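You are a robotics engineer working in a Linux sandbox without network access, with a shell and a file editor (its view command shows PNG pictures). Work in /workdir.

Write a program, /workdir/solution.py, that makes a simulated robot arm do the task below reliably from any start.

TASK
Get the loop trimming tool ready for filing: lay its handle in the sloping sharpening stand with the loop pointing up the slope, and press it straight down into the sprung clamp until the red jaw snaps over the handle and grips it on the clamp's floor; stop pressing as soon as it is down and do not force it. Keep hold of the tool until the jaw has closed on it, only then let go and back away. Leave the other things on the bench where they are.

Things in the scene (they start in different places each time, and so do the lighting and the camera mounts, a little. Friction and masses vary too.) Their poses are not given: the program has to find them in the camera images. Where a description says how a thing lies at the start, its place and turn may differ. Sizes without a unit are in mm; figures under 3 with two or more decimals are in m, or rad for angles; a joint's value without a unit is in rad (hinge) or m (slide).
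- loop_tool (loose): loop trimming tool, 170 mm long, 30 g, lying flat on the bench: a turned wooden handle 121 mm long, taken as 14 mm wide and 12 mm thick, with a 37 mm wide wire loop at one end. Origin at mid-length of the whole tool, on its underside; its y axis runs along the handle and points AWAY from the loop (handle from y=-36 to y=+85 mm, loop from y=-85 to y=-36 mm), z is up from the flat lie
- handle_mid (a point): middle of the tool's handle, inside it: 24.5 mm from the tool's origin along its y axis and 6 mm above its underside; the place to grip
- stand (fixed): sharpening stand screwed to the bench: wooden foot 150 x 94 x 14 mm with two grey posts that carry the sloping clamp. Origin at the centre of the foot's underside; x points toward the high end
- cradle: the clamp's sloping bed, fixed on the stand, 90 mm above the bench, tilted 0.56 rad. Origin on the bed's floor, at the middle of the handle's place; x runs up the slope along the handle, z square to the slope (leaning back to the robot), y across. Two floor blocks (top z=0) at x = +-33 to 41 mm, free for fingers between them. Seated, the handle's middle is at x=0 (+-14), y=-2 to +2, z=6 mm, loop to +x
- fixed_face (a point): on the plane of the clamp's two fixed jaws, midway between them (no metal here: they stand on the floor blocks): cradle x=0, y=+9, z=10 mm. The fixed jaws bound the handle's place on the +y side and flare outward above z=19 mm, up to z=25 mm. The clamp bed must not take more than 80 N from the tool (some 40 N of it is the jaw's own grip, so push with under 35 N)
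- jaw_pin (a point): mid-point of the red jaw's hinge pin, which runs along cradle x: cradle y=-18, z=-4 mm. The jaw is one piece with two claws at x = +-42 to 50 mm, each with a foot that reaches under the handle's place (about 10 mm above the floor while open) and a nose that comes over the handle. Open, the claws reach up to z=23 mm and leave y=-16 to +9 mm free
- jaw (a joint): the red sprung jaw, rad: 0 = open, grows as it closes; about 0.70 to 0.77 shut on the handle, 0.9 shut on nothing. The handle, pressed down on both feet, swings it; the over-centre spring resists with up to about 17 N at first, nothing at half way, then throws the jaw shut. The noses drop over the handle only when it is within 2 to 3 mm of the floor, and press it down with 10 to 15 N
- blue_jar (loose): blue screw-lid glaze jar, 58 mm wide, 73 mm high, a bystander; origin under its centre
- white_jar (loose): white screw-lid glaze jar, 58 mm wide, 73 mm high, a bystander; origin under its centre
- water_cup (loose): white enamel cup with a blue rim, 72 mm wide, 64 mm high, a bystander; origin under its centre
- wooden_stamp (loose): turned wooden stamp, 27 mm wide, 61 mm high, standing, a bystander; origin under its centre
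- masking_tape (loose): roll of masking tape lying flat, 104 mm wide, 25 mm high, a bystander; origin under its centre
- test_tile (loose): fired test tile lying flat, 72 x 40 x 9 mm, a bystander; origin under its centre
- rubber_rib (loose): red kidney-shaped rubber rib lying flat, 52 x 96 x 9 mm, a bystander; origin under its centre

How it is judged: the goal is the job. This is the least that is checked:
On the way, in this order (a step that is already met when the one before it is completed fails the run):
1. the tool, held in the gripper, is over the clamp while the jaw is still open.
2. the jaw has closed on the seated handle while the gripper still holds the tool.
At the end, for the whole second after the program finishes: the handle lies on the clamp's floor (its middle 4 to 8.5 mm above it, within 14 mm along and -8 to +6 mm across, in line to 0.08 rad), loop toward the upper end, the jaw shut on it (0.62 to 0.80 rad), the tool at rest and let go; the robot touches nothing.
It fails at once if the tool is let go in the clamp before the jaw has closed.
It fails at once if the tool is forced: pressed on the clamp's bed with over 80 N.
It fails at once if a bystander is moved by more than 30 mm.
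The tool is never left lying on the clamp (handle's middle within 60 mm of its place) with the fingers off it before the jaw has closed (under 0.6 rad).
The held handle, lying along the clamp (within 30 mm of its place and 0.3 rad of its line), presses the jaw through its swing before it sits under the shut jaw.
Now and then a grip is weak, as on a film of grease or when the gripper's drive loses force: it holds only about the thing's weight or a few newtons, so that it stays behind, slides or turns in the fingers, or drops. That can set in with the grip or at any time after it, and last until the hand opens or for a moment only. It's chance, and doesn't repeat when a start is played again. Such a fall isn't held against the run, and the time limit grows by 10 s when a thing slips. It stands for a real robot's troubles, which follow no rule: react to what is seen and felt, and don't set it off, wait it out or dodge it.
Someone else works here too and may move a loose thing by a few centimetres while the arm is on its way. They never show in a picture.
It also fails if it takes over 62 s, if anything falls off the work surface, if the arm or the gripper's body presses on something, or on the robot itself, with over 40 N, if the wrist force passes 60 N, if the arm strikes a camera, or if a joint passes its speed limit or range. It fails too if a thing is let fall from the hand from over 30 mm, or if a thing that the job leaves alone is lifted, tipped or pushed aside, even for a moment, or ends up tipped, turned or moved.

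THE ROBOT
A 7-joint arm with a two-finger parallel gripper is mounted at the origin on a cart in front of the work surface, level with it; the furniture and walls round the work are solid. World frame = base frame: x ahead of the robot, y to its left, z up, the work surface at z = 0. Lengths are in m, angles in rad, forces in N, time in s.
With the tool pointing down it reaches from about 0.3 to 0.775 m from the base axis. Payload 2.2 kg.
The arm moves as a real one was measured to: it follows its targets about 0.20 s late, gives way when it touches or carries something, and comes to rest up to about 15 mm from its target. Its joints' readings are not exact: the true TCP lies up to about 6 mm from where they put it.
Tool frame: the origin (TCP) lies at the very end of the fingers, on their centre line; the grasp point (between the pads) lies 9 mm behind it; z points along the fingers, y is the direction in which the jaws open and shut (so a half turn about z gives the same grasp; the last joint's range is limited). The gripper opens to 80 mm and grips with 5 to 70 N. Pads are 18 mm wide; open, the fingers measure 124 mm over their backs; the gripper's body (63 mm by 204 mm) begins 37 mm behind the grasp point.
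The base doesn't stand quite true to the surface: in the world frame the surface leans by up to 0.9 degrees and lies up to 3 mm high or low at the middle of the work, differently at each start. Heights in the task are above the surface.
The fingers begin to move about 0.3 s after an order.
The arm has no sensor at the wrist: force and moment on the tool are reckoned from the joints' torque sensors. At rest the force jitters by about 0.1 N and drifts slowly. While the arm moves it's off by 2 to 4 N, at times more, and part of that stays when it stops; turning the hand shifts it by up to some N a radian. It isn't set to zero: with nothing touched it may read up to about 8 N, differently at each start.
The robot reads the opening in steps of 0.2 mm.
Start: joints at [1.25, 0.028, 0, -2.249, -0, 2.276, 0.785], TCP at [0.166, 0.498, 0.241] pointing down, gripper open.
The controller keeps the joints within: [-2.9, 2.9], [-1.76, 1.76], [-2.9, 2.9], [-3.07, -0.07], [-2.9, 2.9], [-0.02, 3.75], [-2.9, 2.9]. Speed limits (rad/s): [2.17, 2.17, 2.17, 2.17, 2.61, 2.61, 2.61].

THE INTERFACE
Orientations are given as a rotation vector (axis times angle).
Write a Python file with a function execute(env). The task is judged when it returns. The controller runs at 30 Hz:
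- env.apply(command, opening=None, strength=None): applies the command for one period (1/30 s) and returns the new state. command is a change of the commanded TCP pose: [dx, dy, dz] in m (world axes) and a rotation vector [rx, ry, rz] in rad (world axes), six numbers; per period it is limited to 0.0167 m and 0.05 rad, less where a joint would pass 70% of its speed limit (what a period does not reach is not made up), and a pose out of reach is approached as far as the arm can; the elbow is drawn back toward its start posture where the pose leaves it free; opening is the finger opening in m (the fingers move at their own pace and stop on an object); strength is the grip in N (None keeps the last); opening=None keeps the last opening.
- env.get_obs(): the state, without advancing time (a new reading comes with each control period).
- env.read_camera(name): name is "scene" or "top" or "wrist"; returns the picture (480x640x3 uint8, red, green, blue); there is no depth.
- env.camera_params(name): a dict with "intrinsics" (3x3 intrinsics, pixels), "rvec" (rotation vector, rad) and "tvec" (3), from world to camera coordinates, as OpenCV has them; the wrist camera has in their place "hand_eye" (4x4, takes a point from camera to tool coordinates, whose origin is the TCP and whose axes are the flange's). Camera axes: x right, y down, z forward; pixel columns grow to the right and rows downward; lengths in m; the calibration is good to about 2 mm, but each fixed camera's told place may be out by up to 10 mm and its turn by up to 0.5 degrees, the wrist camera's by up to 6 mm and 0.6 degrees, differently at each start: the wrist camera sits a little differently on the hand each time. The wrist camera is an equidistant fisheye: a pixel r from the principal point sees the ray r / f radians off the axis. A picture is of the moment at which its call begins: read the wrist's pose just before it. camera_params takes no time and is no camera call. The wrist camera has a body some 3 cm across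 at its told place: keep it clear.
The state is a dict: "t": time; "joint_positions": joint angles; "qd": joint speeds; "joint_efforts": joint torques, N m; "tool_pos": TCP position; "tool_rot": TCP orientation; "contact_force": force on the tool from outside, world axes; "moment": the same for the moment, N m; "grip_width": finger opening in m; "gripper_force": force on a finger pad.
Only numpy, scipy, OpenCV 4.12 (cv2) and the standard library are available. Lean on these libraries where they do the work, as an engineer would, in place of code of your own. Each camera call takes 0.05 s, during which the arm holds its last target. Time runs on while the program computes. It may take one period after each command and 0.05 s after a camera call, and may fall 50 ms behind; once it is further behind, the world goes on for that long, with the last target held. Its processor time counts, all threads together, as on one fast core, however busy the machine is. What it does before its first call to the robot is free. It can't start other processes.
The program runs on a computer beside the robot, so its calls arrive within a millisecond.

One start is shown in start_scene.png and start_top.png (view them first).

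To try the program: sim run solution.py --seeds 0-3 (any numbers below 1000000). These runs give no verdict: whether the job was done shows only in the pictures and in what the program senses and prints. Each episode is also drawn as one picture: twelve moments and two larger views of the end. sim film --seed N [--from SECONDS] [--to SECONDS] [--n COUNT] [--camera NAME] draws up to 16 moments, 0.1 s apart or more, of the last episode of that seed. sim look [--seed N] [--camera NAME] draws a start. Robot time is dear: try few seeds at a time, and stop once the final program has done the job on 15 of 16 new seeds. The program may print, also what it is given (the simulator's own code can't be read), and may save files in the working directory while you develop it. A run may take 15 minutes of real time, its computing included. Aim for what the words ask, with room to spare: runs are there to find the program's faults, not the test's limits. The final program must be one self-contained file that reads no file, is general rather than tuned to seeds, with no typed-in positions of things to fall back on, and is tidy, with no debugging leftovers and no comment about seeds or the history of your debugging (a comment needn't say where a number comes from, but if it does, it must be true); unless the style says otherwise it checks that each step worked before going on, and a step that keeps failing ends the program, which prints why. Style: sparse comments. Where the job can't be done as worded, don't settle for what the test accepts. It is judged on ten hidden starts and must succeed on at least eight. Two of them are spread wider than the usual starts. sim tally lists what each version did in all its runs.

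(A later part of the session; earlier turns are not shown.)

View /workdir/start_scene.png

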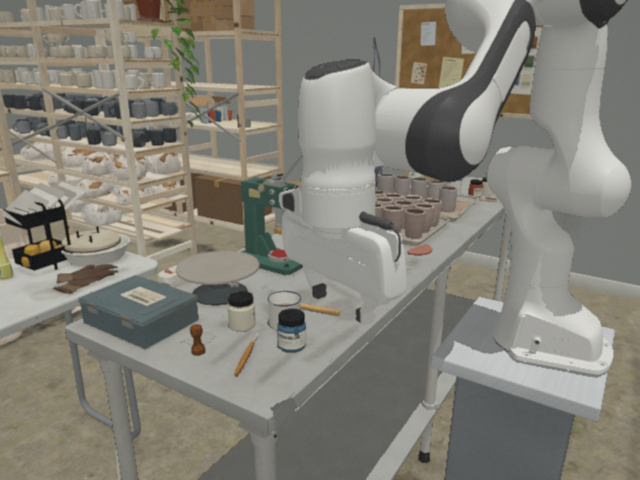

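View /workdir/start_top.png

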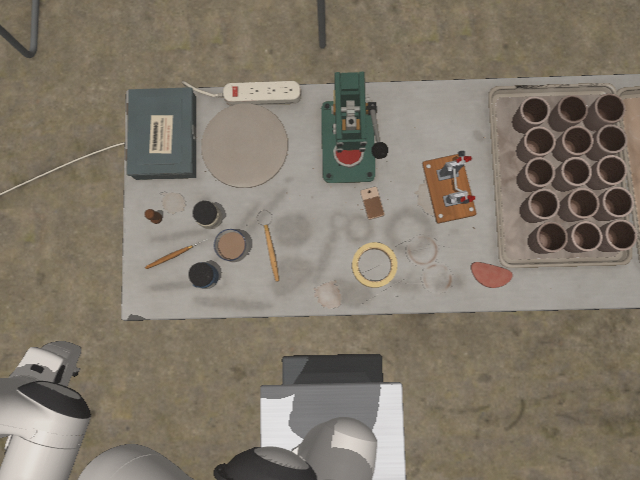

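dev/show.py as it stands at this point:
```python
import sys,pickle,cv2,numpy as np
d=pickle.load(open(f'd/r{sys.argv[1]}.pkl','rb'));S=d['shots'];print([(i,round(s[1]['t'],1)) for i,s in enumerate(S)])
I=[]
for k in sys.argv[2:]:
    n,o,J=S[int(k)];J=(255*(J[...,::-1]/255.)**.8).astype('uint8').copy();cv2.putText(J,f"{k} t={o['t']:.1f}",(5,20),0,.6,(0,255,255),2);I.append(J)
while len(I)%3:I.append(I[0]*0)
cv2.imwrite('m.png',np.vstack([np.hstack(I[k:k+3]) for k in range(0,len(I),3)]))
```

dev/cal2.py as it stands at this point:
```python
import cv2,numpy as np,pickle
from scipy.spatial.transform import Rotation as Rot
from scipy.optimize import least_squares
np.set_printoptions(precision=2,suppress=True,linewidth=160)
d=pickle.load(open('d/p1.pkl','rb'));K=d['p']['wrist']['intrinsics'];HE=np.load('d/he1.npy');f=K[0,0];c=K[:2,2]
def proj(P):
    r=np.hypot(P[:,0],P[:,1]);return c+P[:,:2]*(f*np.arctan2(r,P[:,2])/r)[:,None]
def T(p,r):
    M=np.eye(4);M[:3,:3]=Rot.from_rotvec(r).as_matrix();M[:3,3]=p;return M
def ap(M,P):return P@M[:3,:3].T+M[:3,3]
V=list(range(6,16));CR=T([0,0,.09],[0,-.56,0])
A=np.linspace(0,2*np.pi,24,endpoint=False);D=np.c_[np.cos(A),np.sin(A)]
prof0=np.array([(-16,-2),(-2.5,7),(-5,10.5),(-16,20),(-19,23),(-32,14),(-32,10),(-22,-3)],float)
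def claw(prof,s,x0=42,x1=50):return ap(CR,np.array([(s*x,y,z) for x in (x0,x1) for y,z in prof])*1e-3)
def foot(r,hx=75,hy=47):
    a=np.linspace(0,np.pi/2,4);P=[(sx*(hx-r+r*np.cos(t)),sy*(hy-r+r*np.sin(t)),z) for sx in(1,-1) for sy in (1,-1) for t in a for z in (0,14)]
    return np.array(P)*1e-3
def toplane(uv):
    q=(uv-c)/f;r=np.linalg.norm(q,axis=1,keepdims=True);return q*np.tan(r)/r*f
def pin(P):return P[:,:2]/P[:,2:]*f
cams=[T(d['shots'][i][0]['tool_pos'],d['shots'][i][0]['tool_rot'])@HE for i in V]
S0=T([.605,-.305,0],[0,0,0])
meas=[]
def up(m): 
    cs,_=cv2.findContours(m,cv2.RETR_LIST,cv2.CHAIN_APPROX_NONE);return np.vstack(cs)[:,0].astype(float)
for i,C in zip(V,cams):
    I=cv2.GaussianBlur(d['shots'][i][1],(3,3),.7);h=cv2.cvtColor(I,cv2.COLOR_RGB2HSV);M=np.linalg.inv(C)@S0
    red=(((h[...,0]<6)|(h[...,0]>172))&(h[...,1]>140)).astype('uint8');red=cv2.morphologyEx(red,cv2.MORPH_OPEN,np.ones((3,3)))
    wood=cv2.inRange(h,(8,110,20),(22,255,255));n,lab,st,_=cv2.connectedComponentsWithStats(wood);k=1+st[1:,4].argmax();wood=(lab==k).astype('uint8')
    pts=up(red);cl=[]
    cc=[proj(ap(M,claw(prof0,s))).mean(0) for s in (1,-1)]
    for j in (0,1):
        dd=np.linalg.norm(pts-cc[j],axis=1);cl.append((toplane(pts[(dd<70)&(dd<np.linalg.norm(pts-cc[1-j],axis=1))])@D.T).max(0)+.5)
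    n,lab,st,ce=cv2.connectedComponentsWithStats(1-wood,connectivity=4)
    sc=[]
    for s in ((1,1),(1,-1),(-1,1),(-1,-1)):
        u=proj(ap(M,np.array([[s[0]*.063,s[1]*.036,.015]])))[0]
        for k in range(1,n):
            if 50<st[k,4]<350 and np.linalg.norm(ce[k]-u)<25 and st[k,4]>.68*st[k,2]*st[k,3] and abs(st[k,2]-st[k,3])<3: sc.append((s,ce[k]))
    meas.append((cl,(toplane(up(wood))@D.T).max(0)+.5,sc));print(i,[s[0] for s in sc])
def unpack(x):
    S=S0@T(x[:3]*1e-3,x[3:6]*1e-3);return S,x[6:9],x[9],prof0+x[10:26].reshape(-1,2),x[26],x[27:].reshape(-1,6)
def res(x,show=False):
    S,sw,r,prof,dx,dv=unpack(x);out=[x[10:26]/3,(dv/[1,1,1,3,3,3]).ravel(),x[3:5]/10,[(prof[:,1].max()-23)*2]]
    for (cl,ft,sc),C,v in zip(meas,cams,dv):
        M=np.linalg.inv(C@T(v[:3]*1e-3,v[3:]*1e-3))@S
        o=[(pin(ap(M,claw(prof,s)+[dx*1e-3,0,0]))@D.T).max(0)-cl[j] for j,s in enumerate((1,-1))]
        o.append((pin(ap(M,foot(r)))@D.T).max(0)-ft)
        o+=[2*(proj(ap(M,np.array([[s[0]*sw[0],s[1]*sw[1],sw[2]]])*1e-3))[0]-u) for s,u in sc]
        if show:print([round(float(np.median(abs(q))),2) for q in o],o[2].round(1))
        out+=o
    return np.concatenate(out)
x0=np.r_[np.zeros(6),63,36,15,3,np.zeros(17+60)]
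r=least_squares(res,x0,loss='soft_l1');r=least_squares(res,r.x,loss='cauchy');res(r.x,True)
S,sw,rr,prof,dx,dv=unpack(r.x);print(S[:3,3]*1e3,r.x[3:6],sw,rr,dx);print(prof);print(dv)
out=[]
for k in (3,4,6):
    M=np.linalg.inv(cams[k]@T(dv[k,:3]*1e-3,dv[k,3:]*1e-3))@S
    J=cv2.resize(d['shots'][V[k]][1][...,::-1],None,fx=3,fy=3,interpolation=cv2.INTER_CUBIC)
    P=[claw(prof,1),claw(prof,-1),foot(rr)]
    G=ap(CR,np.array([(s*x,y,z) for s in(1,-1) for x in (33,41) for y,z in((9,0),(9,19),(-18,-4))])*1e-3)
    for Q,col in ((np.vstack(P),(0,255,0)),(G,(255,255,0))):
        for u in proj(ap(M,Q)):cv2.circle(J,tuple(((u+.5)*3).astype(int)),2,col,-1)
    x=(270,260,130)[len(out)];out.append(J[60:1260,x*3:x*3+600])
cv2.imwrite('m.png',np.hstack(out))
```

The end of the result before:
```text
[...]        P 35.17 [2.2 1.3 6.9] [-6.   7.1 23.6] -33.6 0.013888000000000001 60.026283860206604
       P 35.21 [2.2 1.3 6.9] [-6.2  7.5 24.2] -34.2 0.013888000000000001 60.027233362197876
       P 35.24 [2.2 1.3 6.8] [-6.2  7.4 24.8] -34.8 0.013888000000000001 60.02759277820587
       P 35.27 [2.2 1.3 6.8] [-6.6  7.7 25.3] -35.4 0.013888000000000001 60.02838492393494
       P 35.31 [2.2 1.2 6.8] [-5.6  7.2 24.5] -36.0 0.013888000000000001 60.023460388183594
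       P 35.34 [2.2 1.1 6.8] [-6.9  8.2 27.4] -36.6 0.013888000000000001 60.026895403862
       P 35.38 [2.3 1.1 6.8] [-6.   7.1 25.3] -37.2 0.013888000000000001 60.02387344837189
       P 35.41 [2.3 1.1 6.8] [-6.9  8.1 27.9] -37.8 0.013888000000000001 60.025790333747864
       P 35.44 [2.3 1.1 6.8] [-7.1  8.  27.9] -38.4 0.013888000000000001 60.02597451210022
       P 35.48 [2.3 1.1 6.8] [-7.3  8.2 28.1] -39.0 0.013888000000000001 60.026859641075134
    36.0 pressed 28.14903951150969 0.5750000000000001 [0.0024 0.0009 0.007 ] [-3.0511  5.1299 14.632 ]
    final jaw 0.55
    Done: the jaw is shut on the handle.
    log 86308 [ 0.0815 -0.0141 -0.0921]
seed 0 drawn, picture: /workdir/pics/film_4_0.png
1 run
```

```bash
cd /workdir; python3 dev/show.py 86308 -7 -5 -4 -3 -2 -1; python3 -c "
import pickle,numpy as np
np.set_printoptions(precision=3,suppress=True,linewidth=170)
L=pickle.load(open('d/r86308.pkl','rb'))['log']
for l in L[::6]:
    if 8<l['t']<20:print(round(l['t'],2),l['tool_pos']*1e3,abs(l['qd']).max().round(2),l['contact_force'],round(l['gripper_force'],1),l['grip_width'])
print([(round(l['t'],2),round(l['gripper_force'],1)) for l in L if 8<l['t']<16 and l['gripper_force']<55][:30])"
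```

View /workdir/m.png

```text
[(0, 0.0), (1, 0.1), (2, 2.4), (3, 2.5), (4, 3.9), (5, 5.2), (6, 7.0), (7, 7.6), (8, 12.2), (9, 19.6), (10, 21.1), (11, 21.9), (12, 23.8), (13, 24.4), (14, 29.0), (15, 30.6), (16, 36.0), (17, 38.2)]
8.11 [455.37   84.723  27.306] 0.33 [10.42  -1.533 -6.375] 60.0 0.013888000000000001
8.31 [438.67   83.16   39.603] 0.42 [ 6.224 -3.336 -5.167] 60.0 0.013888000000000001
8.51 [439.935  86.336  79.683] 0.79 [ 9.478 -1.459 -7.181] 60.0 0.013888000000000001
8.71 [445.636  86.594 144.663] 0.95 [ 9.744 -1.801 -2.217] 60.0 0.013888000000000001
8.91 [431.08   64.875 169.694] 0.8 [ 8.416 -1.813 -2.961] 60.0 0.013888000000000001
9.11 [419.503   6.51  165.717] 1.15 [ 7.659 -3.373 -4.666] 60.0 0.013888000000000001
9.31 [409.554 -66.021 164.118] 1.43 [ 7.515 -5.536 -2.433] 60.0 0.013888000000000001
9.51 [ 405.404 -103.937  166.399] 1.33 [ 9.099 -4.524 -3.747] 60.0 0.013888000000000001
9.71 [ 401.209 -129.211  165.708] 1.14 [ 6.946 -5.012 -2.463] 60.0 0.013888000000000001
9.91 [ 398.761 -163.978  166.077] 1.04 [ 7.496 -4.418  0.546] 60.0 0.013888000000000001
10.11 [ 401.059 -201.856  167.956] 1.12 [ 6.544 -1.933  0.405] 60.0 0.013888000000000001
10.31 [ 415.22  -236.496  167.521] 1.2 [ 7.794 -5.058 -0.938] 60.0 0.013888000000000001
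10.51 [ 436.672 -260.737  164.9  ] 1.02 [ 6.891 -1.964 -1.563] 60.0 0.013888000000000001
10.71 [ 461.13  -282.187  162.291] 0.97 [ 7.422 -3.574 -0.238] 60.0 0.013888000000000001
10.91 [ 488.952 -304.411  159.825] 0.75 [ 7.752 -2.76  -1.398] 60.0 0.013888000000000001
11.11 [ 515.802 -324.017  155.945] 0.55 [ 6.432 -4.644 -3.014] 60.0 0.013888000000000001
11.31 [ 535.301 -338.526  150.377] 0.32 [ 6.079 -4.042 -2.999] 60.0 0.013888000000000001
11.51 [ 542.104 -343.777  146.089] 0.13 [ 6.123 -3.373 -3.19 ] 60.0 0.013888000000000001
11.71 [ 545.203 -346.153  145.325] 0.1 [ 7.109 -2.931 -2.326] 60.0 0.013888000000000001
11.91 [ 548.018 -351.818  145.008] 0.09 [ 8.671 -3.137 -2.386] 60.0 0.013888000000000001
12.11 [ 548.213 -358.268  142.951] 0.08 [ 8.54  -3.525 -2.011] 10.7 0.014136000000000001
12.36 [ 548.498 -360.707  141.206] 0.05 [ 7.68  -2.92  -2.297] 60.0 0.013392000000000001
12.56 [ 549.066 -360.262  142.369] 0.08 [ 8.248 -2.836 -2.275] 60.0 0.013392000000000001
12.76 [ 543.629 -355.643  142.579] 0.29 [ 8.928 -2.341 -1.291] 60.0 0.013392000000000001
12.96 [ 526.881 -344.054  143.376] 0.49 [ 8.869 -5.374 -1.155] 60.0 0.013392000000000001
13.16 [ 501.879 -324.646  150.72 ] 0.74 [ 8.362 -3.66  -1.284] 60.0 0.013392000000000001
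13.36 [ 471.213 -296.088  161.172] 1.04 [ 5.804 -4.626 -0.252] 60.0 0.013392000000000001
13.56 [ 440.449 -260.51   170.006] 1.09 [ 6.443 -3.467 -1.483] 60.0 0.013392000000000001
13.76 [ 419.109 -223.474  172.643] 0.89 [ 8.278 -3.825 -2.547] 60.0 0.013392000000000001
13.96 [ 413.303 -180.759  173.294] 1.05 [ 3.947 -3.057 -0.624] 60.0 0.013392000000000001
14.16 [ 415.43  -131.207  176.564] 1.46 [ 7.357 -2.556 -1.09 ] 60.0 0.013392000000000001
14.36 [414.373 -97.328 173.672] 1.05 [ 7.503 -2.928 -2.037] 60.0 0.013392000000000001
14.56 [412.527 -73.423 169.86 ] 1.21 [ 6.392 -5.385 -2.917] 60.0 0.013392000000000001
14.76 [410.192 -37.484 167.422] 0.91 [ 7.856 -3.368 -4.266] 60.0 0.013392000000000001
14.96 [409.257  -2.315 166.109] 0.66 [ 7.671 -3.092 -3.51 ] 60.0 0.013392000000000001
15.16 [409.884  38.612 167.039] 1.1 [ 6.031 -4.396 -4.28 ] 60.0 0.013392000000000001
15.36 [416.467  69.428 159.659] 0.62 [ 8.509 -2.73  -4.031] 60.0 0.013392000000000001
15.56 [419.604  74.969 119.649] 0.77 [ 8.829 -4.794 -5.855] 60.0 0.013392000000000001
15.76 [419.747  75.752  73.898] 0.68 [ 9.807 -1.618 -6.783] 60.0 0.013392000000000001
15.96 [428.025  75.681  44.518] 0.42 [ 7.008 -1.258 -6.483] 60.0 0.013392000000000001
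16.16 [451.031  76.372  34.851] 0.3 [ 7.741 -2.326 -6.326] 60.0 0.013392000000000001
16.36 [462.087  76.9    27.651] 0.12 [ 6.516 -3.119 -4.708] 10.0 0.014136000000000001
16.56 [463.946  77.673  24.8  ] 0.03 [ 7.713 -2.859 -5.678] 10.0 0.014136000000000001
16.76 [464.619  79.97   25.135] 0.03 [ 7.221 -2.165 -6.376] 10.0 0.014136000000000001
16.96 [465.071  83.394  25.594] 0.02 [ 7.998 -3.715 -6.497] 10.0 0.014136000000000001
17.16 [464.363  85.118  23.748] 0.06 [ 8.038 -3.354 -5.354] 10.0 0.014136000000000001
17.36 [464.049  85.133  18.242] 0.09 [ 7.989 -4.05  -6.08 ] 10.0 0.014136000000000001
17.56 [464.656  84.957  12.236] 0.08 [ 6.561 -5.988 -5.993] 10.0 0.014136000000000001
17.76 [466.475  85.286  11.125] 0.02 [ 6.177 -4.658 -7.584] 60.0 0.013392000000000001
17.96 [466.604  85.141  11.167] 0.02 [ 6.439 -4.548 -7.684] 0.0 0.014632000000000001
18.16 [466.712  84.998  11.169] 0.02 [ 6.81  -4.254 -7.275] 0.0 0.032488
18.36 [466.706  84.937  11.143] 0.02 [ 6.717 -4.41  -7.399] 0.0 0.039928000000000005
18.56 [466.988  84.946  11.264] 0.03 [ 6.352 -4.565 -7.388] 0.0 0.039928000000000005
18.76 [471.261  86.764  22.648] 0.38 [ 6.325 -3.282 -8.765] 0.0 0.039928000000000005
18.96 [479.273  90.725  71.311] 0.79 [10.351 -4.706 -6.493] 0.0 0.039928000000000005
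19.16 [477.482  91.623 132.705] 0.81 [ 9.073 -1.62  -4.239] 0.0 0.039928000000000005
19.36 [456.674  88.577 165.168] 0.4 [ 5.428 -4.295 -6.21 ] 0.0 0.039928000000000005
19.56 [445.305  86.591 167.779] 0.08 [ 9.449 -1.852 -5.043] 0.0 0.039928000000000005
19.81 [440.253  85.292 163.997] 0.02 [ 8.98  -1.932 -4.397] 0.0 0.039928000000000005
[(12.07, 33.7), (12.11, 10.7), (12.14, 3.5), (12.18, 2.3), (12.21, 2.1)]
```

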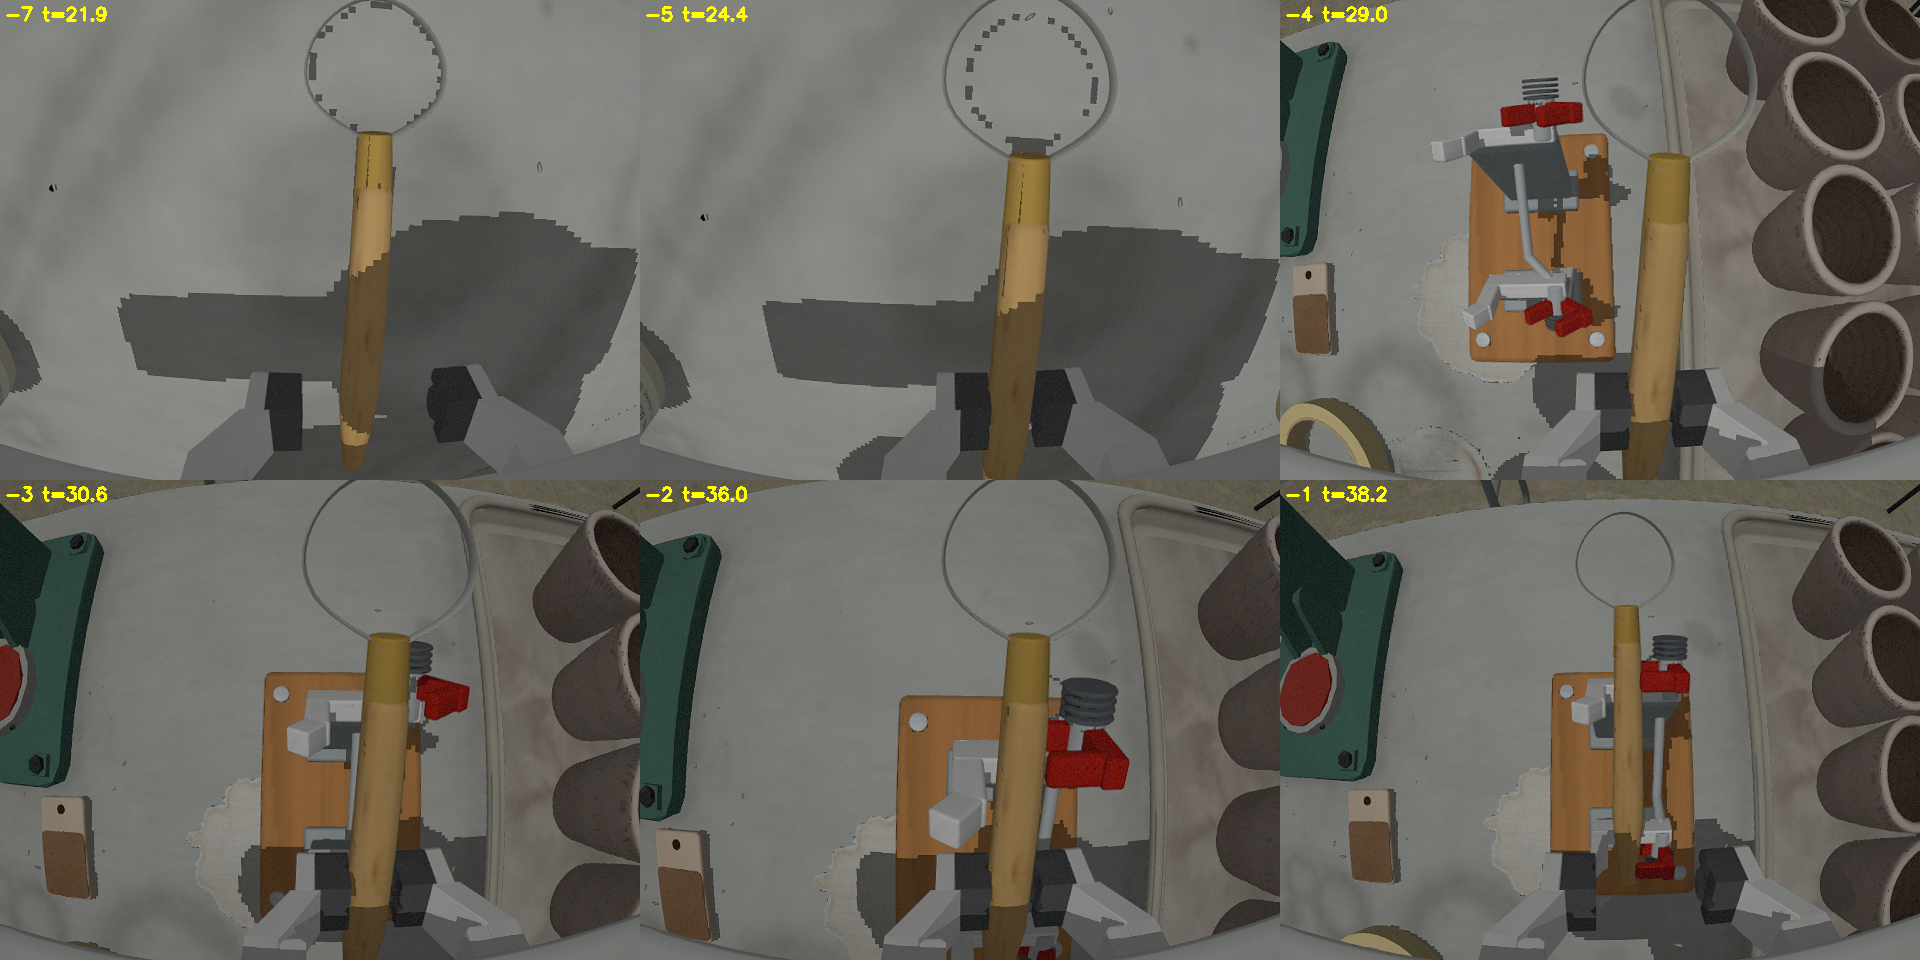

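```bash
cd /workdir; cat > dev/ed.py <<'E'
s=open('dev/cal2.py').read()
s=s.replace("""    a=np.linspace(0,np.pi/2,4);P=[(sx*(hx-r+r*np.cos(t)),sy*(hy-r+r*np.sin(t)),z) for sx in(1,-1) for sy in (1,-1) for t in a for z in (0,14)]""",
"""    a=np.linspace(0,np.pi/2,4);P=[(G[0]+sx*(hx+G[1]-r+r*np.cos(t)),G[2]+sy*(hy+G[3]-r+r*np.sin(t)),z+G[4]) for sx in(1,-1) for sy in (1,-1) for t in a for z in (1.5,12.5)]""")
s=s.replace("    S=S0@T(x[:3]","    global G;G=x[-6:];x=x[:-6]\n    S=S0@T(x[:3]")
s=s.replace("np.zeros(17+60)","np.zeros(17+66)").replace("[(prof[:,1].max()-23)*2]]","[dx*10],G/[5,1,2,1,5,1]]")
s=s.replace("claw(prof,s)+[dx*1e-3,0,0]","claw(prof,s,42+G[5],50-G[5])")
s=s.replace("    return np.concatenate(out)","""    o=[]
    for P,us in (((35,-18,-4),(420,1016,1571)),((-36,-18,-4),(386,1007,1618)),((37,9,19),(224,813,1349)),((-37,9,19),(218,828,1447)),((37,9,0),(None,None,1395)),((-37,9,0),(215,None,1457))):
        for k,x0,X0,u in zip((3,4,6),(270,260,130),(0,600,1200),us):
            if u: o.append(2*(proj(ap(np.linalg.inv(cams[k]@T(dv[k,:3]*1e-3,dv[k,3:]*1e-3))@S@CR,np.array([P])*1e-3))[0,0]-(x0+(u-X0+.5)/3-.5)))
    if show:print('manual',np.array(o)/2,G)
    out.append(o)
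    return np.concatenate(out)""")
s=s.replace("    G=ap(CR","    GG=ap(CR").replace("(G,(255","(GG,(255").replace(",o[2].round(1))",")").replace("x[10:26]/3","x[10:26]/5")
open('dev/cal3.py','w').write(s)
E
python3 dev/ed.py; python3 dev/cal3.py | tail -n +11
```

View /workdir/m.png

```text
[0.24, 0.19, 0.47, 0.48, 0.35]
[0.27, 0.17, 0.22, 0.17, 0.24]
[0.28, 0.13, 0.21, 0.19, 0.2]
[0.25, 0.33, 0.25, 0.35]
[0.32, 0.24, 0.31, 0.16]
[0.41, 0.24, 0.43, 0.57]
[0.23, 0.23, 0.2, 0.23, 0.15]
[0.32, 0.2, 0.43]
[0.18, 0.29, 0.24, 0.38, 0.07]
[0.26, 0.22, 0.3, 0.33, 0.17]
manual [-2.84 -2.11  0.6  -1.42 -2.25  0.16  0.04  1.06 -0.15  1.13  0.58 -4.89 -2.29 -0.15  0.14] [-0.07 -0.56 -0.13 -0.45 -2.18  0.46]
[ 620.28 -307.2     3.83] [-24.7  -17.26  26.24] [59.95 35.92 14.78] 3.364633448118257 -3.0886508325625417e-19
[[-12.83  -1.57]
 [ -3.7    7.12]
 [ -4.58   8.66]
 [-18.17  17.69]
 [-22.05  19.42]
 [-35.08   9.71]
 [-35.24   8.5 ]
 [-25.04  -2.59]]
[[ -2.84   0.9   -0.23  -1.95   6.08   5.42]
 [ -0.97   0.11  -0.12   2.05  -2.21   0.4 ]
 [ -0.37   0.12   0.11   1.36  -1.15   0.14]
 [  0.16  -0.17   0.37  -0.49  -0.31   0.66]
 [  1.36  -0.19   0.87  -1.43  -0.33  -1.23]
 [  1.18   2.66   2.45  -3.38   1.77   0.19]
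 [  0.79  -1.65  -0.58  -1.11  -2.1    0.2 ]
 [  2.29   0.3    4.03 -17.43  -9.38  -5.99]
 [ -0.83  -2.86  -1.51 -15.32   5.13   5.23]
 [ -1.34   5.33  -0.31  -0.61  -4.16   2.63]]
```

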